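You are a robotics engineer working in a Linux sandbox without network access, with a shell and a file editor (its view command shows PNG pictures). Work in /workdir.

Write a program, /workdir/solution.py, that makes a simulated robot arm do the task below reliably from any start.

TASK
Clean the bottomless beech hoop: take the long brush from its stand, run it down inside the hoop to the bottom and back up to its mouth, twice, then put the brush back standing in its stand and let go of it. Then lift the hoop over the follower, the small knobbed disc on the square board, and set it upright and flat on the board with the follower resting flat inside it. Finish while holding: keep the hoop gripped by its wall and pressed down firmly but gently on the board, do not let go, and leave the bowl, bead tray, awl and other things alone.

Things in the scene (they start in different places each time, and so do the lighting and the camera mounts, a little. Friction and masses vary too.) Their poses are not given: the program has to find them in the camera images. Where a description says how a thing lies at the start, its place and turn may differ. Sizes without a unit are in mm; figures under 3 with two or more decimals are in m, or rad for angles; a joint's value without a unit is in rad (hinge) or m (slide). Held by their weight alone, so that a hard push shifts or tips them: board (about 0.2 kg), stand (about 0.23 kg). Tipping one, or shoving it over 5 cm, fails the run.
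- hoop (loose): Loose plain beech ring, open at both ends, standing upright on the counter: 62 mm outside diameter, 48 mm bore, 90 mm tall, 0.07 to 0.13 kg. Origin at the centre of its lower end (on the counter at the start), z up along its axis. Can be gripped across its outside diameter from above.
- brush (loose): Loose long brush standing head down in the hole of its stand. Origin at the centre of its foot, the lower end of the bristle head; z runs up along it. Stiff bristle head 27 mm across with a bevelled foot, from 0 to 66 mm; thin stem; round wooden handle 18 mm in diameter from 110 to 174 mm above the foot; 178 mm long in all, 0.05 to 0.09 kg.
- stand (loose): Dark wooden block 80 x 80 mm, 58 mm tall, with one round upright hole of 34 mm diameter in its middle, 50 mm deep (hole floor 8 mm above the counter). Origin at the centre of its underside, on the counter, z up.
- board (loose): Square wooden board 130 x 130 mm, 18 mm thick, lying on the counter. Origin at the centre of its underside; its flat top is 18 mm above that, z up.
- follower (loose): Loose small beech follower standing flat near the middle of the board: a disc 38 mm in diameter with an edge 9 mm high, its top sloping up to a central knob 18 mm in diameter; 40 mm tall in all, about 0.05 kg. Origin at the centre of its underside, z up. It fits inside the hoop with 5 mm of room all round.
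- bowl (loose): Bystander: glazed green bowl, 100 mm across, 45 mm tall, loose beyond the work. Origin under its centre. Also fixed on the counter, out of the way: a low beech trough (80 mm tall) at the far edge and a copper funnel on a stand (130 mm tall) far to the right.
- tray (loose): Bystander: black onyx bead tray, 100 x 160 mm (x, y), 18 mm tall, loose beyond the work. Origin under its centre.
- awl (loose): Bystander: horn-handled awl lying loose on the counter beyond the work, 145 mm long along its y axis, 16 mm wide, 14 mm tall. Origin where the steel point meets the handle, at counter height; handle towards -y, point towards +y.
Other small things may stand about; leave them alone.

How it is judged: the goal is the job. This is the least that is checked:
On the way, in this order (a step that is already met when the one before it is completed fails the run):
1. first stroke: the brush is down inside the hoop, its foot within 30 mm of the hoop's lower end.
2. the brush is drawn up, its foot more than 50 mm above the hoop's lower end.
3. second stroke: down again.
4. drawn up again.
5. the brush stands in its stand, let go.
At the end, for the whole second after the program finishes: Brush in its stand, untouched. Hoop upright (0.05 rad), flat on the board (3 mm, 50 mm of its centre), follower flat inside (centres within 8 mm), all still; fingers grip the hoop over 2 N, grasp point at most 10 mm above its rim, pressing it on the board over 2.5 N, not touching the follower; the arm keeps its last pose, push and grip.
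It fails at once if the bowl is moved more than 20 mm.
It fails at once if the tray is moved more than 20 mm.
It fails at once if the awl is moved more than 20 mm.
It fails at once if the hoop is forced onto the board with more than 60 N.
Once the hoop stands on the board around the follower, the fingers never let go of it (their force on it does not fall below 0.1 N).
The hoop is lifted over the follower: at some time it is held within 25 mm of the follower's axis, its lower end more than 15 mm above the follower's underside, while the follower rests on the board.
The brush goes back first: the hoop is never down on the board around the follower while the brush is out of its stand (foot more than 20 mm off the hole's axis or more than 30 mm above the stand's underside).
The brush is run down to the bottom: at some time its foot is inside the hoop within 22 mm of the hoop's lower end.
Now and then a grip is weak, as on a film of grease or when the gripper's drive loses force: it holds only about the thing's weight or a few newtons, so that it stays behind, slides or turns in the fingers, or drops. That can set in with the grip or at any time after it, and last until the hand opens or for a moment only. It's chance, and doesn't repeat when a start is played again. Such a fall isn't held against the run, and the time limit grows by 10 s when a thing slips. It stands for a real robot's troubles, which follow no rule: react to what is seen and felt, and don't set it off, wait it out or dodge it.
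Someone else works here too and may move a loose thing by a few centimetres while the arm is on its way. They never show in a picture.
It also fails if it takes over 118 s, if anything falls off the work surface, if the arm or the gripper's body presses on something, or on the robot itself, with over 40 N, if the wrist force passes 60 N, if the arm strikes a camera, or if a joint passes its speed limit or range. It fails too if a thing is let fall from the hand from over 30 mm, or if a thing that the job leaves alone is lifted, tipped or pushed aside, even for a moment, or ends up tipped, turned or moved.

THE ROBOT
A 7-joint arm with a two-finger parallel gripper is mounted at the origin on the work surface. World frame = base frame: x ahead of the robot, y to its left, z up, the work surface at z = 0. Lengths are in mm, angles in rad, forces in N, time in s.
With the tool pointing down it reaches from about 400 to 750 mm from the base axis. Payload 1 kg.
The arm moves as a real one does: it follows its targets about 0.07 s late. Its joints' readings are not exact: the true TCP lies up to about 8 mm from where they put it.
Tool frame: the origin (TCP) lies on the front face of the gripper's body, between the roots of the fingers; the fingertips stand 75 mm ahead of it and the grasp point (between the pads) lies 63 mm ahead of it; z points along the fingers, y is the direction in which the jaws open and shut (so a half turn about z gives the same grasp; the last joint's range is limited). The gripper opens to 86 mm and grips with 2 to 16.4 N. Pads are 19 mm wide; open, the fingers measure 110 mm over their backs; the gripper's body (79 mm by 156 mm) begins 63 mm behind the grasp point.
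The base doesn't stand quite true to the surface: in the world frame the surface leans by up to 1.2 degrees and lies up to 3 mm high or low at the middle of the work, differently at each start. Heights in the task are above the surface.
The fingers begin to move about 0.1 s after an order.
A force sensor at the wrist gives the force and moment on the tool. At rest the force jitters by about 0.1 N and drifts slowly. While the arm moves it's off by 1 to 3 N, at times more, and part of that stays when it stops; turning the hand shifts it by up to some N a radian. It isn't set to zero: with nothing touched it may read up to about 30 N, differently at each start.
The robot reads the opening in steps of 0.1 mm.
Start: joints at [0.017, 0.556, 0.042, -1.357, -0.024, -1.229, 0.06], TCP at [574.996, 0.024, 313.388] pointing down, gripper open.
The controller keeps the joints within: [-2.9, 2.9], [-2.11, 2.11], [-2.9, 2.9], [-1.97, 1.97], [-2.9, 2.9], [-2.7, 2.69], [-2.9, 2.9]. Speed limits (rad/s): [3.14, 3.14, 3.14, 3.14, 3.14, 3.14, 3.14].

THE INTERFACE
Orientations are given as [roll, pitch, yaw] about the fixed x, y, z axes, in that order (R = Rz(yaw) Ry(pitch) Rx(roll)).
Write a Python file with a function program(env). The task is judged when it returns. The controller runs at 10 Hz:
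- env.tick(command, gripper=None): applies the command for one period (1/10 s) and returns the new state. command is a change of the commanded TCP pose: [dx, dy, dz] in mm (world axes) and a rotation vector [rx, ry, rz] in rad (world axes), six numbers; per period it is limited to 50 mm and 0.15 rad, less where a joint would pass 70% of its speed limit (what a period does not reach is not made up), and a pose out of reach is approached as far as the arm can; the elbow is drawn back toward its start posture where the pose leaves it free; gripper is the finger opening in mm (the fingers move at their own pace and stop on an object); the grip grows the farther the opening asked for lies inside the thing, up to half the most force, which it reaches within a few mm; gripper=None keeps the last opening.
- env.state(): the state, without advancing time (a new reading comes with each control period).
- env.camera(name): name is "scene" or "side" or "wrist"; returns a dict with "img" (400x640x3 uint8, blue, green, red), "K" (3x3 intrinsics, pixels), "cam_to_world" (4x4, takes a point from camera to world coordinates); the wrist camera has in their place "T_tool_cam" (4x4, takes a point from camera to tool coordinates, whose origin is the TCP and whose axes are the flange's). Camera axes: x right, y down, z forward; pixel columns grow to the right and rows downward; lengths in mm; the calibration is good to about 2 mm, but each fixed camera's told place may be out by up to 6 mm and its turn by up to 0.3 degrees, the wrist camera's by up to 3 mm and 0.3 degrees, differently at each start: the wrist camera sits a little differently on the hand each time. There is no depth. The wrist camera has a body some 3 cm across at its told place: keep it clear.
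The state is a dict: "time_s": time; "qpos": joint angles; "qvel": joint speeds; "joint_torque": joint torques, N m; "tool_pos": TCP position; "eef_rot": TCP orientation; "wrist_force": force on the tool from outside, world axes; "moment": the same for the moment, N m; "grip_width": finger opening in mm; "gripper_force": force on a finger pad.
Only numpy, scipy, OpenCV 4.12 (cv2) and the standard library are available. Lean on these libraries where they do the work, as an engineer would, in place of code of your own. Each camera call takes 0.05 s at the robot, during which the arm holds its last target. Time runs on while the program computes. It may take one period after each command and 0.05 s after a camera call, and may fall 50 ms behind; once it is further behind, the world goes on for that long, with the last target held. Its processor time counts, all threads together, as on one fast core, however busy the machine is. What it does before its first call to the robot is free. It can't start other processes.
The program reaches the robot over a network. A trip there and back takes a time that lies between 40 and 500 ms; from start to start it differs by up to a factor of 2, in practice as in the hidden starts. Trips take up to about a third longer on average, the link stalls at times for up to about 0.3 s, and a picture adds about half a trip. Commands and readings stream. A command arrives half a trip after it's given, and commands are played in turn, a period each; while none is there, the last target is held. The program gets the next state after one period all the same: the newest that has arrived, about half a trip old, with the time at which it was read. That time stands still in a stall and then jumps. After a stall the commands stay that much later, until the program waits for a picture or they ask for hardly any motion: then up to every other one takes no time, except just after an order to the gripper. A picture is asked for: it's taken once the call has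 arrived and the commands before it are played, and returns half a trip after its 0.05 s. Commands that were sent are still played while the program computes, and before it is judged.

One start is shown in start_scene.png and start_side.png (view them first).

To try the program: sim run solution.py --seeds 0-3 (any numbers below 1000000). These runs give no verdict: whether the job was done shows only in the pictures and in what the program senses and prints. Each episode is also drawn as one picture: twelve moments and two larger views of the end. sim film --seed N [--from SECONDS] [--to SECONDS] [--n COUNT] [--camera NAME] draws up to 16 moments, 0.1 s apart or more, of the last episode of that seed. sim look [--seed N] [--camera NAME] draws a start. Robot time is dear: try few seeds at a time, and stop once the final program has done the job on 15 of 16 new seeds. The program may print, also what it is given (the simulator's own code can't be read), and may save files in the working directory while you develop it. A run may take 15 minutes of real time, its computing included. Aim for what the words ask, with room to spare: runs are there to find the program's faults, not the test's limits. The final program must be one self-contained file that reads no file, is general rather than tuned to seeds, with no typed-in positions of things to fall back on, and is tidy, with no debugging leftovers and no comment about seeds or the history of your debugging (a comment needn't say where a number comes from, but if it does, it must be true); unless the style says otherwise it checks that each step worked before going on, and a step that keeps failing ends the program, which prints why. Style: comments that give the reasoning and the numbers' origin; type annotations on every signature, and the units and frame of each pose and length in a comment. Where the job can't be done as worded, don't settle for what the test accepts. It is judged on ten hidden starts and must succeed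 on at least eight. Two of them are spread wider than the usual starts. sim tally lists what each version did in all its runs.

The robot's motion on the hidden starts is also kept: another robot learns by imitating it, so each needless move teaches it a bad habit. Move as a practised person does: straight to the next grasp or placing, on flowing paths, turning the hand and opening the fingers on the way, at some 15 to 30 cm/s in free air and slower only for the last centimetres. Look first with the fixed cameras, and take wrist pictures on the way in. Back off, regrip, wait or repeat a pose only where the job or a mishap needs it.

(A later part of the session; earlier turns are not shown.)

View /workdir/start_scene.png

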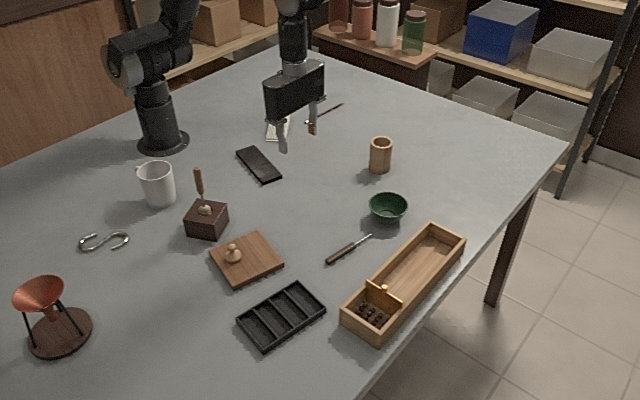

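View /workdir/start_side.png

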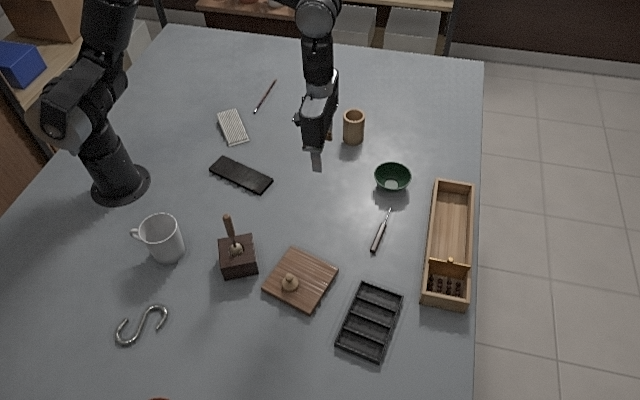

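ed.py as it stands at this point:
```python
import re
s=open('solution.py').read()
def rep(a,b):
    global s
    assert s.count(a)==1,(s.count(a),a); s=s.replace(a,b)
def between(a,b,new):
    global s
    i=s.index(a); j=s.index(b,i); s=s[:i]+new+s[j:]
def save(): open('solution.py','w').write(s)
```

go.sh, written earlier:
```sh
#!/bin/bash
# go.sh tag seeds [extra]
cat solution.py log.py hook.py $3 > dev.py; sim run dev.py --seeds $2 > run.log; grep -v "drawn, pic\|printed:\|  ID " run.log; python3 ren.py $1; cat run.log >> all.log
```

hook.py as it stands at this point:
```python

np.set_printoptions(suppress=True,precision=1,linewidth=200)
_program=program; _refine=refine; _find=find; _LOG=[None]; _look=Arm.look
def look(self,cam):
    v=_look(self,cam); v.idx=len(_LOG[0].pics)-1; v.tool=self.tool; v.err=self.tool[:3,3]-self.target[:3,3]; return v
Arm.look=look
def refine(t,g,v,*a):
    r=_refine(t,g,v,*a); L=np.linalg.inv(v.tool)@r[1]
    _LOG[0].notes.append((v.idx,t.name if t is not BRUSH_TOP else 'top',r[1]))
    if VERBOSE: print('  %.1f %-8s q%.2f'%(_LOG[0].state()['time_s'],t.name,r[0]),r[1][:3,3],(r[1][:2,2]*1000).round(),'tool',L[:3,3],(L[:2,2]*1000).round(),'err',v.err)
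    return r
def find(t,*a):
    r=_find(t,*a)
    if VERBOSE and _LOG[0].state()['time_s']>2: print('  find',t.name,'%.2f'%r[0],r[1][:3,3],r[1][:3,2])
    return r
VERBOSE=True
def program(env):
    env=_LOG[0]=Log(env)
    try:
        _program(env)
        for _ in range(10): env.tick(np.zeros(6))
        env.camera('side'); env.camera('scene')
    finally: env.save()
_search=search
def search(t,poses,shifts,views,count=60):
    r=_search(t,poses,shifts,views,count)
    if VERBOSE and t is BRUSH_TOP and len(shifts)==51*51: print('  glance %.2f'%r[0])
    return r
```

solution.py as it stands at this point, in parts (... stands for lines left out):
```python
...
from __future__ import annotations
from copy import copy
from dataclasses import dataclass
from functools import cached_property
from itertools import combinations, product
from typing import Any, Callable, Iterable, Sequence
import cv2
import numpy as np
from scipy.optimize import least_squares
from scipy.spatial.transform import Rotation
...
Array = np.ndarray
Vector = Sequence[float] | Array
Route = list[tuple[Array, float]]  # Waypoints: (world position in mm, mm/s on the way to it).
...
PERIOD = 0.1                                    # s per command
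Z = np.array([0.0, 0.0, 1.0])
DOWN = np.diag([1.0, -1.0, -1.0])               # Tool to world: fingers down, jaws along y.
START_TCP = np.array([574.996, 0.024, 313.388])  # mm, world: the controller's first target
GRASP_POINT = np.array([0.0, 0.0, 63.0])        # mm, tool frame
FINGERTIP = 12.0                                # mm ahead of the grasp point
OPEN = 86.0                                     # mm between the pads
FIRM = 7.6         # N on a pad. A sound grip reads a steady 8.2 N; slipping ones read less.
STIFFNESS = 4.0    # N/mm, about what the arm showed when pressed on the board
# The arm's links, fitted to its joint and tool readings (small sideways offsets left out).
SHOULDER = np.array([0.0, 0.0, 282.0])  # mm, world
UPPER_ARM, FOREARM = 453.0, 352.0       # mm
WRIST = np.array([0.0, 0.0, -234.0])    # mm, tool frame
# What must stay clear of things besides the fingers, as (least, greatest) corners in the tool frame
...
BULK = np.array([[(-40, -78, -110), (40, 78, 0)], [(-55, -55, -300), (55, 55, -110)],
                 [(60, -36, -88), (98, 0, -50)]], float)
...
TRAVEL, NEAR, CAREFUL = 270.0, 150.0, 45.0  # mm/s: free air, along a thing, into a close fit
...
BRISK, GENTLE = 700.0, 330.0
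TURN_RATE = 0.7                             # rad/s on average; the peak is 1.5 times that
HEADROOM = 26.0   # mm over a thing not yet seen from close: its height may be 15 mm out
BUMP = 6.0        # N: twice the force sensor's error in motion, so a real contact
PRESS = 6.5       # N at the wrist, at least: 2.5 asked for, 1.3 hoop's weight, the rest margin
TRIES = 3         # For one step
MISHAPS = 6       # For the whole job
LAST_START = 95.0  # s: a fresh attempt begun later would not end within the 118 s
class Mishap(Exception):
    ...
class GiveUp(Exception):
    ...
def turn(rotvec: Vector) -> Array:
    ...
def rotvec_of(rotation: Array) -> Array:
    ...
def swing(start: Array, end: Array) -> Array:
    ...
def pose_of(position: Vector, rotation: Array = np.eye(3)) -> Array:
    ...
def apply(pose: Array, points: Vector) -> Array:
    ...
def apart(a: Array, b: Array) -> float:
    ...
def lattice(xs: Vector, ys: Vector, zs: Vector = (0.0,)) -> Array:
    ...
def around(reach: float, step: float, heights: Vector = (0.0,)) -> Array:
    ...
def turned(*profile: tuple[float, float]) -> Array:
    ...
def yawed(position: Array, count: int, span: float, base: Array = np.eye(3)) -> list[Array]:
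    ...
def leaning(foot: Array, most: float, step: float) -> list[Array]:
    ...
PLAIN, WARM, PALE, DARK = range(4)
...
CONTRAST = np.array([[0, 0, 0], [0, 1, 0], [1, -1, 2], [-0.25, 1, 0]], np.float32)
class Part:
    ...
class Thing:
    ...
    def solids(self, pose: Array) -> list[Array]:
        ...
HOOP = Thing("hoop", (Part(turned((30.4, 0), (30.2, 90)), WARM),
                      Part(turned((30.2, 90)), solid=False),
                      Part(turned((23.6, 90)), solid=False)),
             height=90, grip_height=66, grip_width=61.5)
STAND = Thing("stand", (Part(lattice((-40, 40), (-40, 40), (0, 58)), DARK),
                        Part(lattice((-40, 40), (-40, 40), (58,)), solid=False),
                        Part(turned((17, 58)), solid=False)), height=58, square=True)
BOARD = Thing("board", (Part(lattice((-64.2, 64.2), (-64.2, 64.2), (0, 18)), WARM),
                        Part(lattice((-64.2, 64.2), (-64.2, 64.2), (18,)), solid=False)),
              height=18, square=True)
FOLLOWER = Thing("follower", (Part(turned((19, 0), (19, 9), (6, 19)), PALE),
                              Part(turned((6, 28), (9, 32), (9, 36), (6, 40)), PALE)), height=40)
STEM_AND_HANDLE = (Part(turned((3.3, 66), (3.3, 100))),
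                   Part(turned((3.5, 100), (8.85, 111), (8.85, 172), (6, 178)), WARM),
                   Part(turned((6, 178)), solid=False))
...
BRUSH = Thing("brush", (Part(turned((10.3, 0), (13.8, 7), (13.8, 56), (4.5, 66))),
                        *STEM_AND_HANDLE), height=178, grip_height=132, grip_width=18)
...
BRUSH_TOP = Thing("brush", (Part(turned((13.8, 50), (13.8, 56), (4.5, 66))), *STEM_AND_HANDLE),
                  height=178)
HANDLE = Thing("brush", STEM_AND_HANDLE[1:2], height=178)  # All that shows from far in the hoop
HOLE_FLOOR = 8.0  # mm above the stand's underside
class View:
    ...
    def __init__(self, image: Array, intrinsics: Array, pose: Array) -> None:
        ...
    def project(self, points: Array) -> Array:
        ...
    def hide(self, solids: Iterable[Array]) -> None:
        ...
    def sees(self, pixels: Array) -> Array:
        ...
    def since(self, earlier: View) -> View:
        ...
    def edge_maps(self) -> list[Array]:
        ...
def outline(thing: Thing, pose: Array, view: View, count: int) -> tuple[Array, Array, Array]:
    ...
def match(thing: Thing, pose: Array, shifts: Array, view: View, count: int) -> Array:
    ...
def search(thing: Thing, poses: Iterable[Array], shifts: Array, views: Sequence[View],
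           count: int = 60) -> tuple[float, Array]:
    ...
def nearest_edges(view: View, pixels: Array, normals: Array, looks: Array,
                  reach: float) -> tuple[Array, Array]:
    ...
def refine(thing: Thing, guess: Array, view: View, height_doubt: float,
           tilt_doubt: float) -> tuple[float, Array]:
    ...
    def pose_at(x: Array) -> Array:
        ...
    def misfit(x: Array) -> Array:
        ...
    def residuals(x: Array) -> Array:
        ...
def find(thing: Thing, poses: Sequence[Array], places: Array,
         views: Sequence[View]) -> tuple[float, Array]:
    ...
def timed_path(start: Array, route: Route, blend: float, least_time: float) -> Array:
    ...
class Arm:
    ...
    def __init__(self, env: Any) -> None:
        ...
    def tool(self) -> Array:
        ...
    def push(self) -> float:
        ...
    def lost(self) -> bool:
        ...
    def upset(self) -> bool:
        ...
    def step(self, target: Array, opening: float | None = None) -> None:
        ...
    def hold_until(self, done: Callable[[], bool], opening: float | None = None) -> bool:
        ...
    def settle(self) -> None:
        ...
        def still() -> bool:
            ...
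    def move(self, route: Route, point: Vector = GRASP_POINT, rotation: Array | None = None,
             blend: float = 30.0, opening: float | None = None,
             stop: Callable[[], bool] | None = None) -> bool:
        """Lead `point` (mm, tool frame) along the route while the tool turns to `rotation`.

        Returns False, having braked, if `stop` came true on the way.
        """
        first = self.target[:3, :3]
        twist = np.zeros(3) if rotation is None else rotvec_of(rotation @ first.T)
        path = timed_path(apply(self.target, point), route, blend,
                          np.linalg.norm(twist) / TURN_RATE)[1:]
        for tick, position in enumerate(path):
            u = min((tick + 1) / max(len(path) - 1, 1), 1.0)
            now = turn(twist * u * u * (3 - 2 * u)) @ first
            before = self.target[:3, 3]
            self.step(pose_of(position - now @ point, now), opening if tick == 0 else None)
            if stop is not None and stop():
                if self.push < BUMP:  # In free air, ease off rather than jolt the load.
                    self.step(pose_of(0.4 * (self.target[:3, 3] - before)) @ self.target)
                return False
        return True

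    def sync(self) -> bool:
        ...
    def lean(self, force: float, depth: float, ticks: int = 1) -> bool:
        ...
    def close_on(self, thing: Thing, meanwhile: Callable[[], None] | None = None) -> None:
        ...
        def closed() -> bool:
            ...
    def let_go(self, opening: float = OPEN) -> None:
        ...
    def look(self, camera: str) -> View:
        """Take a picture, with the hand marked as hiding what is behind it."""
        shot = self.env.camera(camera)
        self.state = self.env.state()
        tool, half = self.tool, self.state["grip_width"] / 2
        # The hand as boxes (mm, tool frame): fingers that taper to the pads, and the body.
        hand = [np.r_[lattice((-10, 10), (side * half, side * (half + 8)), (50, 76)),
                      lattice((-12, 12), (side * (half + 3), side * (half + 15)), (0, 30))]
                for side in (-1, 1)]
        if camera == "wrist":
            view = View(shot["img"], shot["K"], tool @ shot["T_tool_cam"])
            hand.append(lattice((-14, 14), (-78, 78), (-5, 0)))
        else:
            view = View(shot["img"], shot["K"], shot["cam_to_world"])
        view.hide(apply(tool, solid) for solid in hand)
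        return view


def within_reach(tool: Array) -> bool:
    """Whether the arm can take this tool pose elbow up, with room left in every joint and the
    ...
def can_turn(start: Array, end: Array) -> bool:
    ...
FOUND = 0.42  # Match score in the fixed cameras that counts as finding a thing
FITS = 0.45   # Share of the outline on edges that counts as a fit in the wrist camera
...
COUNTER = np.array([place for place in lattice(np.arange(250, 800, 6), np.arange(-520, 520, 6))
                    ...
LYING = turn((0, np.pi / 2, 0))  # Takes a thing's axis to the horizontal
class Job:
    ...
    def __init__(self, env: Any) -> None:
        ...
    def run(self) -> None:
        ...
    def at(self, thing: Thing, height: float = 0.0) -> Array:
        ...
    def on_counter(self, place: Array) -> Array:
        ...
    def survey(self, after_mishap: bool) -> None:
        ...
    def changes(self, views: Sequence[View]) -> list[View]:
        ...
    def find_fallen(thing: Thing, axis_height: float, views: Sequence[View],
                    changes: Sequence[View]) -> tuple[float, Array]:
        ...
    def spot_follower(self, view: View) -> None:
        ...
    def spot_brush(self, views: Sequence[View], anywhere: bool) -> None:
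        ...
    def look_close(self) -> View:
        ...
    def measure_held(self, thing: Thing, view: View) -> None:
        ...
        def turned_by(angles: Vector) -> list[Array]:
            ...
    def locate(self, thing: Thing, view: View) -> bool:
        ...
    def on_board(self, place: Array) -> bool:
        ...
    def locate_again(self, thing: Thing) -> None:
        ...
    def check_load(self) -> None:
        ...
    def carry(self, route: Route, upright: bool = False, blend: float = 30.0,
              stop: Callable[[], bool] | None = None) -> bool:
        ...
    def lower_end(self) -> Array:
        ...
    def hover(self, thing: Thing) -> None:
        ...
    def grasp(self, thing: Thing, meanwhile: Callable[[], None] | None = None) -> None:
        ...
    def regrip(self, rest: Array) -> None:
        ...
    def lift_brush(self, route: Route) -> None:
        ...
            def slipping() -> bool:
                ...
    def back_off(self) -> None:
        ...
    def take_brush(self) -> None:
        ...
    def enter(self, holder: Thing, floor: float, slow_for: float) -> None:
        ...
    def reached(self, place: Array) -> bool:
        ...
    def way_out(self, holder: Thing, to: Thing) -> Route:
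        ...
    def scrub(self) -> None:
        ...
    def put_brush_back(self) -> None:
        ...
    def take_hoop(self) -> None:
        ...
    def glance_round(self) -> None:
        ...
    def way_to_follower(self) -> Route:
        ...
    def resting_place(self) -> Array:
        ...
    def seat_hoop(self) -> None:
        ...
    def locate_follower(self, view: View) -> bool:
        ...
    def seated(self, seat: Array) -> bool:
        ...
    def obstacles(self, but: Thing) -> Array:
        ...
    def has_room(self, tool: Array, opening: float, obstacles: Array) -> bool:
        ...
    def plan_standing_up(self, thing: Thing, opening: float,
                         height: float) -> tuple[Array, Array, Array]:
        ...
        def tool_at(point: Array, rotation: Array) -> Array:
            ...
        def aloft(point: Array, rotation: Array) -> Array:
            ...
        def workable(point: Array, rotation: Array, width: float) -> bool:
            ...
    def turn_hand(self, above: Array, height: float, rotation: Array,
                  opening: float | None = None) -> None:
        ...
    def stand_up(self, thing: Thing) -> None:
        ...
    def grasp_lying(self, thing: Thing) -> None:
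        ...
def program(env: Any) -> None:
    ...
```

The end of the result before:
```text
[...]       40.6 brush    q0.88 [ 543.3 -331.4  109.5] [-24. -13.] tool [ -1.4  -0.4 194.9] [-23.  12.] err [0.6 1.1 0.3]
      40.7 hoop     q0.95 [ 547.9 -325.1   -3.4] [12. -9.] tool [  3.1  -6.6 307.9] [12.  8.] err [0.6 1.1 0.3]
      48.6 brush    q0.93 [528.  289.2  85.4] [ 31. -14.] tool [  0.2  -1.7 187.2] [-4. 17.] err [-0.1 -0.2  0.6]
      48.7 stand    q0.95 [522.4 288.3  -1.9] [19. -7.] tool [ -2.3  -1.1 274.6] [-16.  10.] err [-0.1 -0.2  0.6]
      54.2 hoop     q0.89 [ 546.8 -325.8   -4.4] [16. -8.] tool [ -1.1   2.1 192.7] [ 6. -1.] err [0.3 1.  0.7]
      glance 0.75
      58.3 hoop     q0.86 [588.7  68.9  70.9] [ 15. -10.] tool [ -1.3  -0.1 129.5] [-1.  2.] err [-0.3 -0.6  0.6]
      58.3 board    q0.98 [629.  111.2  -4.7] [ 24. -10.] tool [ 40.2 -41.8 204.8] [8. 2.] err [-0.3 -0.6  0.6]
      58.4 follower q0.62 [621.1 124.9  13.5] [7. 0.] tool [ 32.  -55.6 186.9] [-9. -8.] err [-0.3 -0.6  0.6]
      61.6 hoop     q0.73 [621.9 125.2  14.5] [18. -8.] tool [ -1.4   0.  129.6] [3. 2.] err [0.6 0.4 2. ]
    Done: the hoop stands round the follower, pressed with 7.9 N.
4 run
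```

```bash
cd /workdir; grep -h upsets all.log | sed 's/.*upsets//' | sort | uniq -c; python3 - <<'E'
import pickle,glob,numpy as np
for f in sorted(glob.glob('d/b*.pkl'))+['d/c0.pkl','d/c13.pkl','d/c10.pkl','d/c6.pkl']:
    T=[t[2] for t in pickle.load(open(f,'rb'))['ticks']]; g=np.array([s['gripper_force'] for s in T]); w=np.array([s['grip_width'] for s in T])
    on=np.convolve(g>3,np.ones(5),'same')==5
    print(f,[(g[on&m].min().round(2).item(),g[on&m].max().round(2).item(),w[on&m].min().round(1).item(),w[on&m].max().round(1).item()) for m in(w<30,w>30)])
E
sed -n '/^# The job/,/A thing that has fallen/p' solution.py
```

```text
      1 : ['hoop was moved 25 mm at 2.7 s']
      2 : ['hoop was moved 25 mm at 2.8 s']
      1 : ['hoop was moved 32 mm at 7.6 s']
d/b0.pkl [(8.2, 8.21, 17.7, 17.7), (8.2, 8.21, 62.7, 62.7)]
d/b1.pkl [(8.13, 8.14, 17.7, 17.7), (8.2, 8.2, 60.9, 60.9)]
d/b2.pkl [(8.2, 8.21, 17.7, 17.7), (8.2, 8.23, 62.6, 62.6)]
d/b3.pkl [(8.2, 8.2, 17.7, 17.7), (8.19, 8.19, 60.4, 60.4)]
d/b4.pkl [(8.18, 8.2, 17.7, 17.7), (8.2, 8.2, 61.3, 61.3)]
d/b5.pkl [(8.19, 8.2, 17.7, 17.7), (8.2, 8.2, 62.5, 62.6)]
d/b6.pkl [(8.2, 8.2, 17.7, 17.7), (8.2, 8.21, 62.8, 62.8)]
d/b7.pkl [(8.2, 8.2, 17.7, 17.7), (8.2, 8.2, 62.7, 62.7)]
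d/b8.pkl [(8.2, 8.2, 17.7, 17.7), (8.2, 8.21, 62.8, 62.8)]
d/c0.pkl [(8.17, 9.77, 17.7, 17.7), (8.2, 8.21, 62.7, 62.7)]
d/c13.pkl [(8.12, 9.5, 17.7, 17.8), (8.19, 8.2, 62.5, 62.5)]
d/c10.pkl [(8.12, 8.24, 17.7, 17.8), (8.19, 8.22, 62.1, 62.1)]
d/c6.pkl [(8.08, 9.82, 17.7, 17.8), (8.19, 16.04, 47.9, 62.8)]
# The job
# ================================================================================================
FOUND = 0.42  # Match score in the fixed cameras that counts as finding a thing
FITS = 0.45   # Share of the outline on edges that counts as a fit in the wrist camera
# Places (mm, world) to search on the counter: a little more than the arm's reach, ahead of it.
COUNTER = np.array([place for place in lattice(np.arange(250, 800, 6), np.arange(-520, 520, 6))
                    if 340 < np.hypot(place[0], place[1]) < 790])
LYING = turn((0, np.pi / 2, 0))  # Takes a thing's axis to the horizontal


class Job:
    """What is known about the things, and the steps that act on it."""

    def __init__(self, env: Any) -> None:
        self.arm = Arm(env)
        self.poses: dict[Thing, Array] = {}
        self.held = np.eye(4)            # Pose of the held thing in the tool frame
        self.holder: Thing | None = STAND  # What the brush stands in
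        self.up = Z                      # The counter's normal (world), read off the hoop's axis
        self.levels: dict[Thing, Array] = {}  # Points of the counter (mm, world) seen from close
        self.grasp_point = GRASP_POINT.copy()  # mm, tool frame: where the wrist camera puts it
        self.lost_at = START_TCP         # mm, world: where the hand last lost its load
        self.first_views: list[View] = []  # The fixed cameras' pictures of the start
        self.sites: list[Array] = []     # mm, world: where board, stand and hoop stood at the start
        self.strokes = 0                 # Times the brush was run down to the bottom

    def run(self) -> None:
        """Do the job; after a mishap, take it up again from what the cameras show."""
        for mishaps in range(MISHAPS + 1):
            try:
                if mishaps:
                    self.back_off()
                self.survey(after_mishap=mishaps > 0)
                for thing in (HOOP, BRUSH):
                    if self.poses[thing][2, 2] < 0.7:
                        self.stand_up(thing)
                if self.strokes < 2 or self.holder is not STAND:
                    self.take_brush()
                    self.scrub()
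                    self.put_brush_back()
                self.take_hoop()
                self.seat_hoop()
                return
            except Mishap as mishap:
                print(f"{self.arm.state['time_s']:.1f} s: {mishap}")
                if self.arm.state["time_s"] > LAST_START:
                    raise GiveUp(f"{mishap}, and there is no time for another try") from None
        raise GiveUp(f"{MISHAPS + 1} attempts went wrong")

    # ---- Finding things ------------------------------------------------------------------------
    def at(self, thing: Thing, height: float = 0.0) -> Array:
        """The point (mm, world) at this height on a thing's axis."""
        return apply(self.poses[thing], Z * height)

    def on_counter(self, place: Array) -> Array:
        """The point of the counter (mm, world) under `place`, as well as it is known."""
        if not self.levels:
            return place * (1, 1, 0)
        known = min(self.levels.values(), key=lambda point: apart(point, place))
        return place - Z * np.dot(place - known, self.up) / self.up[2]

    def survey(self, after_mishap: bool) -> None:
        """Find everything with the two fixed cameras, to within some 15 mm."""
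        views = [self.arm.look("scene"), self.arm.look("side")]
        origin, free = np.zeros(3), COUNTER
        for thing in (BOARD, STAND, HOOP):
            poses = yawed(origin, 6 if thing.square else 1, np.pi / 2)
            if thing is HOOP and after_mishap:  # It may have landed anywhere, and on its side.
                score, pose = self.find_fallen(HOOP, 31, views, self.changes(views))
            else:
                score, pose = find(thing, poses, free, views)
            if score < FOUND:
                raise Mishap(f"the fixed cameras do not show the {thing.name}")
            level = self.on_counter(pose[:3, 3])[2]
            if thing is HOOP and self.on_board(apply(pose, Z * 45)):
                level += BOARD.height
            self.poses[thing] = pose_of(Z * level) @ pose
            free = free[np.linalg.norm(free[:, :2] - pose[:2, 3], axis=1) > 70]
        self.spot_follower(views[0])
        if not self.first_views:
            self.first_views = views
            self.sites = [self.at(thing) for thing in (BOARD, STAND, HOOP)]
        self.spot_brush(views, anywhere=after_mishap)

    def changes(self, views: Sequence[View]) -> list[View]:
        """The fixed cameras' views without the edges that were there at the start."""
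        return [view.since(first) for view, first in zip(views, self.first_views)] or list(views)

    @staticmethod
    def find_fallen(thing: Thing, axis_height: float, views: Sequence[View],
                    changes: Sequence[View]) -> tuple[float, Array]:
        """Find a thing anywhere on the counter, standing or else newly lying with its axis at this
        height (mm). To one camera the two look much alike, so lying has to match clearly better."""
        lying = [pose @ pose_of(-Z * thing.height / 2)
                 for pose in yawed(Z * axis_height, 48, 2 * np.pi, LYING)]
        standing = find(thing, [np.eye(4)], COUNTER, views)
        fallen = find(thing, lying, COUNTER, changes)
        return fallen if fallen[0] > standing[0] + 0.05 else standing

    def spot_follower(self, view: View) -> None:
        """Bring the board's and the follower's places up to date from a fixed camera."""
        old = self.at(BOARD)
        score, board = search(BOARD, yawed(old * (1, 1, 0), 12, np.pi / 2), around(60, 3), [view])
        if score < FOUND:  # The arm is in the way: keep what is known.
            self.poses.setdefault(FOLLOWER, pose_of(self.at(BOARD, BOARD.height)))
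            return
        _, follower = search(FOLLOWER, [pose_of(apply(board, Z * BOARD.height))], around(48, 2),
                             [view])
        level = pose_of(Z * self.on_counter(old)[2])
        self.poses[BOARD], self.poses[FOLLOWER] = level @ board, level @ follower

    def spot_brush(self, views: Sequence[View], anywhere: bool) -> None:
        """Tell from the fixed cameras whether the brush is in the stand, in the hoop, or loose."""
        self.poses[BRUSH], self.holder = pose_of(self.at(STAND, HOLE_FLOOR)), STAND
        if not anywhere:  # The wrist camera will check that.
            return
        in_stand, _ = find(BRUSH_TOP, leaning(self.at(STAND) * (1, 1, 0) + Z * HOLE_FLOOR, 0.1, 0.1),
                           around(15, 3), views)
        if in_stand > FOUND + 0.1:
            return
        # Elsewhere it must be something new: the awl, for one, is much like a lying brush.
        views = self.changes(views)
        in_hoop, _ = find(HANDLE, leaning(self.at(HOOP) * (1, 1, 0), 0.3, 0.1), around(15, 3), views)
        # Lying, it rests on its head and its handle's end: its axis is some 12 mm up.
        loose, pose = self.find_fallen(BRUSH, 12, views, views)
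        if max(in_stand, in_hoop, loose) < FOUND - 0.1:
            raise Mishap("the fixed cameras do not show the brush")
        if in_hoop > max(in_stand, loose):
            self.poses[BRUSH], self.holder = pose_of(self.at(HOOP)), HOOP
        elif loose > in_stand:
            self.poses[BRUSH] = pose_of(Z * self.on_counter(pose[:3, 3])[2]) @ pose
            self.holder = None

    def look_close(self) -> View:
        """Take a wrist picture at a stop, and measure how the held thing sits in the hand."""
        arm = self.arm
        view = arm.look("wrist")
        arm.sync()
        arm.zero = np.array(arm.state["wrist_force"])
        if arm.holding is not None:
            self.check_load()
            self.measure_held(arm.holding, view)
            view.hide(arm.holding.solids(arm.tool @ self.held))
        return view

    def measure_held(self, thing: Thing, view: View) -> None:
        """Update `held`. Between flat pads a thing can only slide and turn about the jaws' axis."""
        tool = self.arm.tool

        def turned_by(angles: Vector) -> list[Array]:
            return [tool @ pose_of(GRASP_POINT, turn((0, angle, 0))) @ pose_of(-GRASP_POINT)
                    @ self.held for angle in angles]

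        axis = (tool @ self.held)[:3, 2]
        sideways = around(6, 1) @ tool[:3, :3].T
        near = (turned_by((-0.02, 0, 0.02)), (-3, 0, 3))
        far = (turned_by(np.arange(-0.9, 0.91, 0.04)), np.arange(-42, 16, 4))
        fits = []
        for poses, slides in (near, far):
            shifts = np.vstack([sideways + axis * slide for slide in slides])
            score, guess = search(thing, poses, shifts, [view])
            fits.append((score, *refine(thing, guess, view, 5, 0.02)))
            if fits[-1][1] > FITS + 0.1 and not self.arm.weak:
                break
        _, share, pose = max(fits, key=lambda fit: fit[0] + fit[1])
        if share < FITS:  # The grasp as it was planned is then the better guess.
            return
        # The slim brush's slide along its axis shows only to some 4 mm, so less is taken as none.
        slide = np.dot(pose[:3, 3] - apply(tool, self.held[:3, 3]), axis)
        if thing is BRUSH and abs(slide) < 5 and not self.arm.weak:
            _, pose = refine(thing, pose_of(-axis * slide) @ pose, view, 0.1, 0.02)
        self.held = np.linalg.inv(tool) @ pose

    def locate(self, thing: Thing, view: View) -> bool:
        """Measure a standing thing in a wrist picture. It may have been moved some centimetres."""
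        old = self.at(thing)
        level = swing(Z, self.up)
        poses = [pose_of(old, level @ pose[:3, :3])
                 for pose in yawed(old, 12 if thing.square else 1, np.pi / 2)]
        _, guess = search(thing, poses, around(66, 3, (-10, 0, 10)), [view], 48)
        _, guess = search(thing, [guess], around(4, 1, (-6, -3, 0, 3, 6)), [view])
        # Only the tall hoop shows its tilt well.
        share, pose = refine(thing, guess, view, 15, 0.005 if thing.square else 0.015)
        if share < FITS:
            return False
        self.poses[thing] = pose
        if thing is HOOP and pose[2, 2] > np.cos(0.05):
            self.up = pose[:3, 2]
        if thing is not HOOP or not self.on_board(pose[:3, 3]):
            self.levels[thing] = pose[:3, 3]
        return True

    def on_board(self, place: Array) -> bool:
        """Whether a world point (mm) lies over the board."""
        return bool(np.abs(apply(np.linalg.inv(self.poses[BOARD]), place)[:2]).max() < 65)

    def locate_again(self, thing: Thing) -> None:
        """With the hand full, find a thing that is not where it was, by the fixed cameras."""
        print(f"{self.arm.state['time_s']:.1f} s: looking for the {thing.name} again")
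        views = [self.arm.look("scene"), self.arm.look("side")]
        poses = yawed(self.at(thing) * (1, 1, 0), 6 if thing.square else 1, np.pi / 2)
        score, pose = find(thing, poses, around(120, 5), views)
        if score > FOUND:
            self.poses[thing] = pose_of(self.on_counter(pose[:3, 3]), pose[:3, :3])
        if thing is BOARD:
            self.spot_follower(views[0])

    # ---- Gripping, lifting and carrying --------------------------------------------------------
    def check_load(self) -> None:
        """Raise a mishap if the thing has left the fingers."""
        if self.arm.lost():
            self.lost_at = apply(self.arm.tool, GRASP_POINT)
            raise Mishap(f"the {self.arm.holding.name} slipped out of the fingers")

    def carry(self, route: Route, upright: bool = False, blend: float = 30.0,
              stop: Callable[[], bool] | None = None) -> bool:
        """Lead the held thing's lower end along the route, if asked setting it upright as it goes.

        Returns False if `stop` came true on the way.
        """
        rotation = self.arm.target[:3, :3]
        if upright:
            rotation = swing(rotation @ self.held[:3, 2], self.up) @ rotation
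        arrived = self.arm.move(route, self.held[:3, 3], rotation, blend,
                                stop=lambda: self.arm.lost() or (stop is not None and stop()))
        self.check_load()
        return arrived

    def lower_end(self) -> Array:
        """Where the held thing's lower end is commanded to be (mm, world)."""
        return apply(self.arm.target, self.held[:3, 3])

    def hover(self, thing: Thing) -> None:
        """Bring the open hand over a standing thing's top, clear of the brush's tall handle."""
        above = self.at(thing, thing.height) + Z * (HEADROOM + FINGERTIP)
        here, handle = apply(self.arm.target, GRASP_POINT), self.at(BRUSH, BRUSH.height)
        route, span = [], apart(here, above)
        if span > 20:
            heading = (above - here) * (1, 1, 0) / span
            passing = np.clip(np.dot(handle - here, heading), 0, span)  # mm along the way
            if apart(handle, here + heading * passing) < 110:  # The gripper's body is 156 mm wide.
                risen = here + Z * max(handle[2] + 22 + FINGERTIP - here[2], 0)
                if risen[2] > here[2] + 12:
                    route.append((risen, TRAVEL))
                if passing + 80 < span:  # Stay up until the fingers' backs, 55 mm out, are past.
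                    route.append((risen + heading * (passing + 70), TRAVEL))
        self.arm.move(route + [(above, TRAVEL)], rotation=swing(Z, self.up) @ DOWN, blend=45,
                      opening=OPEN)

    def grasp(self, thing: Thing, meanwhile: Callable[[], None] | None = None) -> None:
        """Come down along a standing thing's axis and grip it."""
        arm = self.arm
        axis = self.poses[thing][:3, 2]
        axis = axis if axis[2] < np.cos(0.07) else self.up  # Follow a true lean, not the noise.
        spot = self.at(thing, thing.grip_height)
        entry = spot + axis * (thing.height - thing.grip_height + FINGERTIP + 6)
        if not arm.move([(entry, NEAR), (spot, NEAR)], self.grasp_point, swing(Z, axis) @ DOWN,
                        blend=20, stop=arm.upset):
            raise Mishap(f"the hand bumped into something at the {thing.name}")
        arm.close_on(thing, meanwhile)
        self.held = np.linalg.inv(arm.target) @ pose_of(spot - axis * thing.grip_height,
                                                        swing(Z, axis))

    def regrip(self, rest: Array) -> None:
        """The grip has gone weak: stand the thing on `rest` (mm, world) and grip it afresh."""
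        arm, thing = self.arm, self.arm.holding
        print(f"{arm.state['time_s']:.1f} s: weak grip on the {thing.name}, gripping again")
        arm.settle()
        self.check_load()
        route = [(rest, 2 * CAREFUL)]
        if apart(self.lower_end(), rest) > 3:
            route.insert(0, (rest + Z * (self.lower_end() - rest)[2], TRAVEL))
        # If it has slid it touches down early; the hand then loosens and slides on down it.
        self.carry(route, upright=True, blend=20, stop=arm.upset)
        arm.let_go(thing.grip_width + 7)
        spot = rest + self.up * thing.grip_height
        if np.linalg.norm(apply(arm.target, self.grasp_point) - spot) > 3:
            arm.move([(spot, CAREFUL)], self.grasp_point, swing(Z, self.up) @ DOWN)
        arm.close_on(thing)
        self.held = np.linalg.inv(arm.target) @ pose_of(rest, swing(Z, self.up))

    def lift_brush(self, route: Route) -> None:
        """Draw the brush up from where it stands and on along the route. If the grip goes weak
        while the brush is still over that place, go back and grip again; later, moving on to the
        next place is the shortest way to safety."""
        rest = self.lower_end()
        if self.holder is HOOP:
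            rest[2] = self.at(HOOP)[2]  # A stroke ends a little above the counter.
        for tries_left in range(TRIES - 1, -1, -1):
            def slipping() -> bool:
                return tries_left > 0 and self.arm.weak and apart(self.lower_end(), rest) < 2

            if not slipping() and self.carry(route, blend=38, stop=slipping):
                return
            self.regrip(rest)

    def back_off(self) -> None:
        """After a mishap: open the hand and raise it over everything, so the cameras can see."""
        arm = self.arm
        arm.let_go()
        arm.settle()
        arm.sync()
        here = apply(arm.target, GRASP_POINT)
        clear = here - arm.target[:3, 2] * 40  # Off whatever is between the fingers
        height = HOLE_FLOOR + BRUSH.height + HEADROOM + FINGERTIP
        if self.strokes >= 2 and self.holder is STAND:
            height = BOARD.height + HOOP.height + HEADROOM + FINGERTIP
        if here[2] < height - 10:
            arm.move([(clear, NEAR), (clear + Z * max(height - clear[2], 1), TRAVEL)])

    # ---- The steps -----------------------------------------------------------------------------
    def take_brush(self) -> None:
        """Grip the brush where it stands: in the stand, or after a mishap in the hoop or loose."""
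        self.hover(BRUSH)
        view = self.look_close()
        # The foot's play and the greatest lean follow from the 27 mm head in each bore.
        foot, play, most = self.at(BRUSH), 24.0, 0.0
        if self.holder is not None:
            if not self.locate(self.holder, view):
                raise Mishap(f"the wrist camera does not show the {self.holder.name}")
            foot, play, most = ((self.at(STAND, HOLE_FLOOR), 6.0, 0.12) if self.holder is STAND
                                else (self.at(HOOP), 14.0, 0.36))
        shape = BRUSH if self.holder is None else BRUSH_TOP
        _, guess = search(shape, leaning(foot, most, 0.04), around(play, 1), [view])
        share, self.poses[BRUSH] = refine(shape, guess, view, 0.2 if self.holder else 3, 0.03)
        if share < FITS:
            raise Mishap("the wrist camera does not show the brush")
        self.grasp(BRUSH)
        if self.holder is HOOP:
            self.carry([(self.at(HOOP, 5), CAREFUL)], upright=True)

    def enter(self, holder: Thing, floor: float, slow_for: float) -> None:
        """From just over the holder's mouth, look, and lower the brush to the height `floor` (mm)
        in it, slowly for the first `slow_for` mm."""
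        for _ in range(TRIES):
            view = self.look_close()
            # The pads centre the handle, which shows how far sideways the camera is off.
            self.grasp_point[1] = np.clip(apply(self.held, Z * BRUSH.grip_height)[1], -4, 4)
            if self.locate(holder, view):
                mouth = self.at(holder, holder.height)
                route = [(mouth + Z * 10, NEAR), (self.at(holder, floor), NEAR)]
                if slow_for:
                    route[1:] = [(mouth + Z * 2, NEAR), (mouth - Z * slow_for, CAREFUL),
                                 (mouth + Z * (floor - holder.height), NEAR)]
                if (self.carry(route, upright=True, blend=8, stop=self.arm.upset)
                        or self.lower_end()[2] < route[-1][0][2] + 1 and self.reached(route[-1][0])):
                    self.holder = holder
                    return
                print(f"{self.arm.state['time_s']:.1f} s: the brush caught on the {holder.name}")
                self.carry([(self.lower_end() * (1, 1, 0) + Z * (mouth[2] + HEADROOM), NEAR)])
            else:
                self.locate_again(holder)
                self.carry([(self.at(holder, holder.height + HEADROOM), NEAR)])
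        raise GiveUp(f"the brush does not go into the {holder.name}")

    def reached(self, place: Array) -> bool:
        """After a bump: whether the held thing had come within 6 mm of `place` (mm, world) when it
        was felt, so that the bump was only its landing."""
        return bool(apply(self.arm.tool, self.held[:3, 3])[2] < place[2] + 6)

    def way_out(self, holder: Thing, to: Thing) -> Route:
        """The route for the brush's foot out of one holder and to just over the other."""
        here, end = self.lower_end(), self.at(to, to.height + HEADROOM)
        # High enough for the rounded corner to begin clear of the mouth, and in any case for the
        # foot to pass over the hoop. The corner's width leaves the last leg only a slight slope.
        mouth = self.at(holder, holder.height)
        height = max(mouth[2] + 44, self.at(HOOP, HOOP.height + HEADROOM)[2])
        corner = here * (1, 1, 0) + Z * height
        return [(corner - Z * min(height - mouth[2], (height - here[2]) * 0.9), NEAR),
                (corner, TRAVEL), (end, TRAVEL)]

    def scrub(self) -> None:
        """Run the brush down the hoop and up to its mouth until that is done twice. The last way
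        up is the start of put_brush_back."""
        bottom = 4.0  # mm over the counter: as near as the heights can be trusted
        if self.holder is not HOOP and self.strokes < 2:
            self.lift_brush(self.way_out(self.holder or HOOP, HOOP))
            self.enter(HOOP, bottom, slow_for=0)
            self.strokes += 1
        while self.strokes < 2:
            self.lift_brush([(self.at(HOOP, HOOP.height - 4), NEAR)])
            if not self.carry([(self.at(HOOP, bottom), NEAR)], stop=self.arm.upset):
                self.carry([(self.at(HOOP, bottom), CAREFUL)])
            self.strokes += 1

    def put_brush_back(self) -> None:
        """Draw the brush out of the hoop, stand it in its stand and let go."""
        self.lift_brush(self.way_out(HOOP, STAND))
        self.enter(STAND, HOLE_FLOOR + 0.5, slow_for=14)
        self.arm.let_go()
        self.poses[BRUSH] = pose_of(self.at(STAND, HOLE_FLOOR))

    def take_hoop(self) -> None:
        """Go to the hoop and grip it across its wall."""
        self.hover(HOOP)
        if not self.locate(HOOP, self.look_close()):
            raise Mishap("the wrist camera does not show the hoop")
        self.grasp(HOOP, meanwhile=self.glance_round)

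    def glance_round(self) -> None:
        """Check that the brush has stayed in its stand, and see where the follower is now."""
        for camera in ("scene", "side"):  # The second only if the arm blocks the first
            view = self.arm.look(camera)
            if camera == "scene":
                self.spot_follower(view)
            foot = self.at(STAND) * (1, 1, 0) + Z * HOLE_FLOOR
            score, _ = search(BRUSH_TOP, leaning(foot, 0.1, 0.1), around(50, 2), [view])
            if score > FOUND:
                return
        raise Mishap("the brush does not show in its stand")

    def way_to_follower(self) -> Route:
        """The route for the hoop's lower end to where the wrist camera sees the follower."""
        here, follower = self.lower_end(), self.at(FOLLOWER)
        # Short of the follower and a little nearer the base, or the hoop hides it; 18 mm over it.
        side = 1.0 if here[1] > follower[1] else -1.0
        end = follower + (-32, side * 58, FOLLOWER.height + 18)
        route = [(end, TRAVEL)]
        # The brush is too tall to pass over without a long fall if the hoop slips, so go round
        # it. 105 mm leaves 40 mm between it and the fingers; the gripper's body passes above.
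        brush = self.at(BRUSH) * (1, 1, 0) + Z * end[2]
        heading = (end - here) * (1, 1, 0) / max(apart(end, here), 1.0)
        across = np.cross(Z, heading)
        if (0 < np.dot(brush - here, heading) < apart(end, here)
                and abs(np.dot(brush - here, across)) < 105):
            ways = [[brush + across * sign * 105 + heading * run for run in (-45, 45)]
                    for sign in (-1, 1)]
            way = min(ways, key=lambda way: apart(here, way[0]) + apart(way[1], end) + 10 * sum(
                max(430 - np.hypot(*point[:2]), np.hypot(*point[:2]) - 720, 0) for point in way))
            route = [(point, TRAVEL) for point in way] + route
        return [(here * (1, 1, 0) + Z * end[2], TRAVEL)] + route

    def resting_place(self) -> Array:
        """The clear spot (mm, world) nearest the hand between the hoop's place and the board."""
        start = self.at(HOOP)
        line = [self.on_counter(place) for place in np.linspace(start, self.at(BOARD), 30)[2:]]
        clear = [place for place in line if apart(place, self.at(BOARD)) > 150
                 and apart(place, self.at(STAND)) > 150]
        return min([start] + clear, key=lambda place: apart(place, self.lower_end()))

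    def seat_hoop(self) -> None:
        """Carry the hoop over the follower, lower it, and press it on the board."""
        arm = self.arm
        for tries_left in range(TRIES, -1, -1):
            # A weak grip could not press, and cannot be renewed once the hoop is down.
            if (not self.carry(self.way_to_follower(), blend=55,
                               stop=lambda: tries_left > 1 and arm.weak)):
                rest = self.resting_place()
                self.poses[HOOP] = pose_of(rest)
                self.regrip(rest)
                continue
            view = self.look_close()
            if not (self.locate(BOARD, view) and self.locate_follower(view)):
                self.locate_again(BOARD)
                continue
            seat = self.at(FOLLOWER)
            # Centred before it reaches the knob, and slow for the last 2 cm round the disc.
            route = [(seat + Z * (FOLLOWER.height + 14), NEAR), (seat + Z * 18, NEAR),
                     (seat + Z * 2, CAREFUL)]
            self.carry(route, upright=True, blend=22, stop=arm.upset)
            # If the hoop slides up in the fingers, their roots' body meets its rim within 45 mm.
            pressed = arm.lean(PRESS, depth=55, ticks=4)
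            self.check_load()
            if pressed and self.seated(seat):
                return
            print(f"{arm.state['time_s']:.1f} s: the hoop is not down round the follower")
        raise GiveUp("the hoop could not be set round the follower")

    def locate_follower(self, view: View) -> bool:
        """Measure the follower on the board, whose top gives its height."""
        top = pose_of(self.at(BOARD, BOARD.height), swing(Z, self.up))
        shifts = around(51, 1.5) @ self.poses[BOARD][:3, :3].T
        score, guess = search(FOLLOWER, [top], shifts, [view])
        share, pose = refine(FOLLOWER, guess, view, 0.3, 0.005)
        if share < FITS - 0.1 or score < FOUND - 0.1:  # Wood on wood, often in the hand's shadow
            return False
        self.poses[FOLLOWER] = pose
        return True

    def seated(self, seat: Array) -> bool:
        """Whether the pressed hoop stands on the board at `seat` (mm, world), and not 9 mm or more
        above it on the follower, and is still pressed."""
        arm = self.arm
        self.measure_held(HOOP, arm.look("wrist"))
        hoop = arm.tool @ self.held
        return bool(hoop[2, 3] < seat[2] + 5.5 and apart(hoop[:3, 3], seat) < 8
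                    and arm.lean(PRESS, depth=55))

    # ---- A thing that has fallen over ----------------------------------------------------------
```

```bash
cd /workdir; cat > p8.py <<'E'
from ed import *
rep("FIRM = 7.6         # N on a pad. A sound grip reads a steady 8.2 N; slipping ones read less.","FIRM = 7.9         # N on a pad. A sound grip reads 8.1 to 8.2 N; slipping ones can read less.")
rep('''                if self.push < BUMP:  # In free air, ease off rather than jolt the load.
                    self.step(pose_of(0.4 * (self.target[:3, 3] - before)) @ self.target)
''','''                if self.push > BUMP:  # The target has run on into the obstacle: take that back.
                    back = np.clip(self.tool[:3, 3] - self.target[:3, 3], -28, 28)  # < 50 mm long
                    self.step(pose_of(back) @ self.target)
                else:                 # Ease off rather than jolt the load.
                    self.step(pose_of(0.4 * (self.target[:3, 3] - before)) @ self.target)
''')
rep('''            view = View(shot["img"], shot["K"], shot["cam_to_world"])
''','''            view = View(shot["img"], shot["K"], shot["cam_to_world"])
            hand += [lattice(*box.T) for box in BULK]
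            heading, stoop = self.state["qpos"][:2]
            elbow = SHOULDER + turn(Z * heading) @ turn((0, stoop, 0)) @ Z * UPPER_ARM
            thickness = lattice(*[(-80, 80)] * 3)  # mm: generous for the forearm and its joints
            view.hide([np.r_[elbow + thickness, apply(tool, WRIST) + thickness]])
''')
between("    def glance_round","    def way_to_follower",'''    def glance_round(self) -> None:
        """Check that the brush has stayed in its stand, and see where the follower is now. If the
        arm hides the brush from both cameras, its having gone in without a bump must do."""
        foot = self.at(STAND) * (1, 1, 0) + Z * HOLE_FLOOR
        for camera in ("scene", "side"):
            view = self.arm.look(camera)
            if camera == "scene":
                self.spot_follower(view)
            score, _ = search(BRUSH_TOP, leaning(foot, 0.1, 0.1), around(50, 2), [view])
            if score > FOUND:
                return
            if view.sees(view.project(np.vstack(BRUSH_TOP.solids(pose_of(foot))))).all():
                raise Mishap("the brush is not in its stand")

''')
between("    def spot_brush","    def look_close",'''    def spot_brush(self, views: Sequence[View]) -> None:
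        """Tell from the fixed cameras whether the brush is in the stand, in the hoop, or loose."""
        foot = self.at(STAND) * (1, 1, 0) + Z * HOLE_FLOOR
        score, _ = find(BRUSH_TOP, leaning(foot, 0.1, 0.1), around(15, 3), views)
        options = [(score, pose_of(self.at(STAND, HOLE_FLOOR)), STAND)]
        # Once it has been put back, even a part of it seen past the arm shows it is still there.
        if score < FOUND + (-0.1 if self.brush_is_done() else 0.1):
            # Elsewhere it must be something new: the awl, for one, is much like a lying brush.
            views = self.changes(views)
            foot = self.at(HOOP) * (1, 1, 0)
            score, _ = find(HANDLE, leaning(foot, 0.3, 0.1), around(15, 3), views)
            options.append((score, pose_of(self.at(HOOP)), HOOP))
            # Lying, it rests on its head and its handle's end: its axis is some 12 mm up.
            score, pose = self.find_fallen(BRUSH, 12, views, views)
            options.append((score, pose_of(Z * self.on_counter(pose[:3, 3])[2]) @ pose, None))
        # A place where the wrist camera has just failed to find it counts for half.
        score, self.poses[BRUSH], self.holder = max(
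            options, key=lambda option: option[0] / (1 + self.tried_in_vain.count(option[2])))
        if score < FOUND - 0.1:
            raise Mishap("the fixed cameras do not show the brush")

    def brush_is_done(self) -> bool:
        """Whether the hoop has had its two strokes and the brush is back in its stand."""
        return self.strokes >= 2 and self.holder is STAND

''')
rep('''        self.spot_brush(views, anywhere=after_mishap)
''','''        if after_mishap:
            self.spot_brush(views)
        else:  # As the task says; the wrist camera will check it.
            self.poses[BRUSH] = pose_of(self.at(STAND, HOLE_FLOOR))
''')
rep("if self.strokes < 2 or self.holder is not STAND:","if not self.brush_is_done():")
rep("        self.strokes = 0 ","        self.tried_in_vain: list[Thing | None] = []  # Holders in which the brush did not show\n        self.strokes = 0 ")
rep('''            raise Mishap("the wrist camera does not show the brush")
        self.grasp(BRUSH)
''','''            self.tried_in_vain.append(self.holder)
            raise Mishap("the wrist camera does not show the brush")
        self.tried_in_vain.clear()
        self.grasp(BRUSH)
''')
between("        height = HOLE_FLOOR + BRUSH.height + HEADROOM","    # ---- The steps",'''        tallest = BOARD.height + HOOP.height if self.brush_is_done() else HOLE_FLOOR + BRUSH.height
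        height = tallest + HEADROOM + FINGERTIP
        if here[2] < height - 10:
            arm.move([(clear, NEAR), (clear + Z * max(height - clear[2], 1), TRAVEL)])
        if np.linalg.norm(rotvec_of(arm.target[:3, :3] @ DOWN.T)) > 0.5:
            self.turn_hand(clear, HOLE_FLOOR + BRUSH.height + 2 * HEADROOM, DOWN)

''')
between("                mouth = self.at(holder, holder.height)\n                route","                    self.holder = holder",'''                # Aim at the mouth: a holder's top is what the camera measures best.
                mouth = self.at(holder, holder.height)
                end = mouth + Z * (floor - holder.height)
                slow = [(mouth + Z * 2, NEAR), (mouth - Z * slow_for, CAREFUL)] if slow_for else []
                route = [(mouth + Z * 10, NEAR), *slow, (end, NEAR)]
                if self.carry(route, upright=True, blend=8, stop=self.arm.upset) or self.reached(end):
''')
rep('''            if not self.carry([(self.at(HOOP, bottom), NEAR)], stop=self.arm.upset):
                self.carry([(self.at(HOOP, bottom), CAREFUL)])
''','''            end = self.at(HOOP, bottom)
            if not self.carry([(end, NEAR)], stop=self.arm.upset) and not self.reached(end):
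                self.carry([(end, CAREFUL)])  # It has slid down; the counter pushes it back up.
''')
rep('''    def way_to_follower(self) -> Route:
        """The route for the hoop's lower end to where the wrist camera sees the follower."""''','''    def way_to_follower(self, far_side: bool) -> Route:
        """The route for the hoop's lower end to where the wrist camera sees the follower."""''')
rep("side = 1.0 if here[1] > follower[1] else -1.0","side = 1.0 if (here[1] > follower[1]) != far_side else -1.0")
between("        arm = self.arm\n        for tries_left in range(TRIES, -1","            seat = ",'''        arm, unseen = self.arm, False
        for tries_left in range(TRIES, -1, -1):
            # A weak grip could hardly press, and may not be renewed once the hoop is down.
            if not self.carry(self.way_to_follower(far_side=unseen), blend=55,
                              stop=lambda: tries_left > 1 and arm.weak):
                rest = self.resting_place()
                self.poses[HOOP] = pose_of(rest)
                self.regrip(rest)
                continue
            view = self.look_close()
            unseen = not (self.locate(BOARD, view) and self.locate_follower(view))
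            if unseen:
                self.locate_again(BOARD)
                continue
''')
rep("(seat + Z * 2, CAREFUL)]","(seat + Z * 3, CAREFUL)]")
rep("seat[2] + 5.5","seat[2] + 6.5")
rep("# If the hoop slides up in the fingers, their roots' body meets its rim within 45 mm.","# Should the hoop slide up in the fingers, the gripper's body meets its rim after 39 mm.")
rep("fits[-1][1] > FITS + 0.1 and","fits[-1][1] > FITS + 0.15 and")
rep("""foot to pass over the hoop. The corner's width leaves the last leg only a slight slope.""","""foot to pass over the hoop. Gently while the head is in the holder.""")
rep("""105 mm leaves 40 mm between it and the fingers; the gripper's body passes above.""","""105 mm leaves over 40 mm between it and the hoop or the hand.""")
save()
E
python3 p8.py; sed -i 's/^VERBOSE=True/VERBOSE=True/' hook.py; ./go.sh n 100-107 > n1.txt; grep -v "q0\.[6-9]\|q1.00" n1.txt | cut -c1-170
```

```text
seed 100: ran (32.3 s, 0.58 s of it while the program computed)
  peaks (forces smoothed over 0.04 s; joint_speed as a share of its limit): {'wrist_N': 8.25, 'joint_speed': 0.21}
      glance 0.80
      24.1 follower q0.00 [481.6  -6.3  14. ] [23.  2.] tool [-83.9  51.3 187.4] [ 1. -1.] err [0.2 1.1 0.9]
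    24.0 s: looking for the board again
      find board 0.78 [554.9   9.9   0. ] [0. 0. 1.]
    Done: the hoop stands round the follower, pressed with 7.9 N.
seed 101: ran (32.38 s, 0.47 s of it while the program computed)
  peaks (forces smoothed over 0.04 s; joint_speed as a share of its limit): {'wrist_N': 12.12, 'joint_speed': 0.26}
      glance 0.73
    Done: the hoop stands round the follower, pressed with 11.7 N.
seed 102: ran (58.52 s, 3.21 s of it while the program computed)
  peaks (forces smoothed over 0.04 s; joint_speed as a share of its limit): {'wrist_N': 5.14, 'joint_speed': 0.17}; upsets: ['hoop was moved 26 mm at 6.2 s']
      glance 0.26
    20.2 s: the brush is not in its stand
      find board 0.89 [442.7 159.8   0. ] [0. 0. 1.]
      find stand 0.79 [599.3  14.7   0. ] [0. 0. 1.]
      find hoop 0.88 [ 438.6 -225.4    0. ] [0. 0. 1.]
      find hoop 0.61 [ 455.3 -236.7   31. ] [-0.9  0.5  0. ]
      find brush 0.59 [602.3  24.7   8. ] [ 0.  -0.1  1. ]
      glance 0.27
    26.1 s: the brush is not in its stand
      find board 0.89 [442.6 159.8   0. ] [0. 0. 1.]
      find stand 0.79 [598.8  13.4   0. ] [0. 0. 1.]
      find hoop 0.87 [ 438.4 -223.2    0. ] [0. 0. 1.]
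      find hoop 0.58 [ 458.5 -257.    31. ] [-0.5  0.9  0. ]
      find brush 0.59 [601.7  14.4   8. ] [0. 0. 1.]
      glance 0.26
    32.0 s: the brush is not in its stand
      find board 0.89 [442.6 159.8   0. ] [0. 0. 1.]
      find stand 0.79 [598.8  13.3   0. ] [0. 0. 1.]
      find hoop 0.88 [ 439.6 -221.9    0. ] [0. 0. 1.]
      find hoop 0.58 [ 458.5 -257.    31. ] [-0.5  0.9  0. ]
      find brush 0.58 [601.8  14.4   8. ] [0. 0. 1.]
      glance 0.26
    37.7 s: the brush is not in its stand
      find board 0.89 [442.6 159.8   0. ] [0. 0. 1.]
      find stand 0.79 [598.8  13.3   0. ] [0. 0. 1.]
      find hoop 0.87 [ 439.6 -221.2    0. ] [0. 0. 1.]
      find hoop 0.58 [ 456.5 -257.    31. ] [-0.5  0.9  0. ]
      find brush 0.60 [601.8  26.3   8. ] [ 0.  -0.1  1. ]
      glance 0.26
    43.6 s: the brush is not in its stand
      find board 0.89 [441.8 161.6   0. ] [0. 0. 1.]
      find stand 0.79 [598.8  13.3   0. ] [0. 0. 1.]
      find hoop 0.88 [ 440.4 -221.2    0. ] [0. 0. 1.]
      find hoop 0.59 [ 456.5 -252.9   31. ] [-0.5  0.9  0. ]
      find brush 0.59 [601.8  26.3   8. ] [ 0.  -0.1  1. ]
      glance 0.26
    49.4 s: the brush is not in its stand
      find board 0.89 [442.7 159.8   0. ] [0. 0. 1.]
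      find stand 0.79 [598.8  13.3   0. ] [0. 0. 1.]
      find hoop 0.88 [ 439.6 -219.2    0. ] [0. 0. 1.]
      find hoop 0.58 [ 456.5 -252.9   31. ] [-0.5  0.9  0. ]
      find brush 0.59 [601.8  26.3   8. ] [ 0.  -0.1  1. ]
      glance 0.26
    55.3 s: the brush is not in its stand
    Stopped: 7 attempts went wrong.
seed 103: ran (29.87 s, 0.47 s of it while the program computed)
  peaks (forces smoothed over 0.04 s; joint_speed as a share of its limit): {'wrist_N': 9.26, 'joint_speed': 0.18}; upsets: ['hoop was moved 18 mm at 6.9 s']
      glance 0.76
    Done: the hoop stands round the follower, pressed with 9.5 N.
seed 104: ran (30.65 s, 0.39 s of it while the program computed)
  peaks (forces smoothed over 0.04 s; joint_speed as a share of its limit): {'wrist_N': 7.94, 'joint_speed': 0.19}
      glance 0.76
    Done: the hoop stands round the follower, pressed with 8.3 N.
seed 105: ran (32.87 s, 0.56 s of it while the program computed)
  peaks (forces smoothed over 0.04 s; joint_speed as a share of its limit): {'wrist_N': 16.68, 'joint_speed': 0.28}; upsets: ['hoop was moved 29 mm at 8.2 s']
    8.4 s: the brush caught on the hoop
      9.7 brush    q0.37 [464.9 -75.  114.5] [42.  2.] tool [ -0.6   2.5 197.9] [35.  1.] err [-0.1  0.1 -0.1]
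      glance 0.69
      29.6 hoop     q0.57 [618.2 310.5  14.2] [ 58. -18.] tool [ -3.6   0.4 130.1] [33. 10.] err [0.3 0.4 2. ]
    Done: the hoop stands round the follower, pressed with 8.0 N.
seed 106: ran (31.67 s, 0.47 s of it while the program computed)
  peaks (forces smoothed over 0.04 s; joint_speed as a share of its limit): {'wrist_N': 7.69, 'joint_speed': 0.29}
      glance 0.75
    Done: the hoop stands round the follower, pressed with 8.1 N.
seed 107: ran (35.22 s, 0.43 s of it while the program computed)
  peaks (forces smoothed over 0.04 s; joint_speed as a share of its limit): {'wrist_N': 8.93, 'joint_speed': 0.19}
      glance 0.77
    24.2 s: weak grip on the hoop, gripping again
    Done: the hoop stands round the follower, pressed with 9.5 N.
8 run
```

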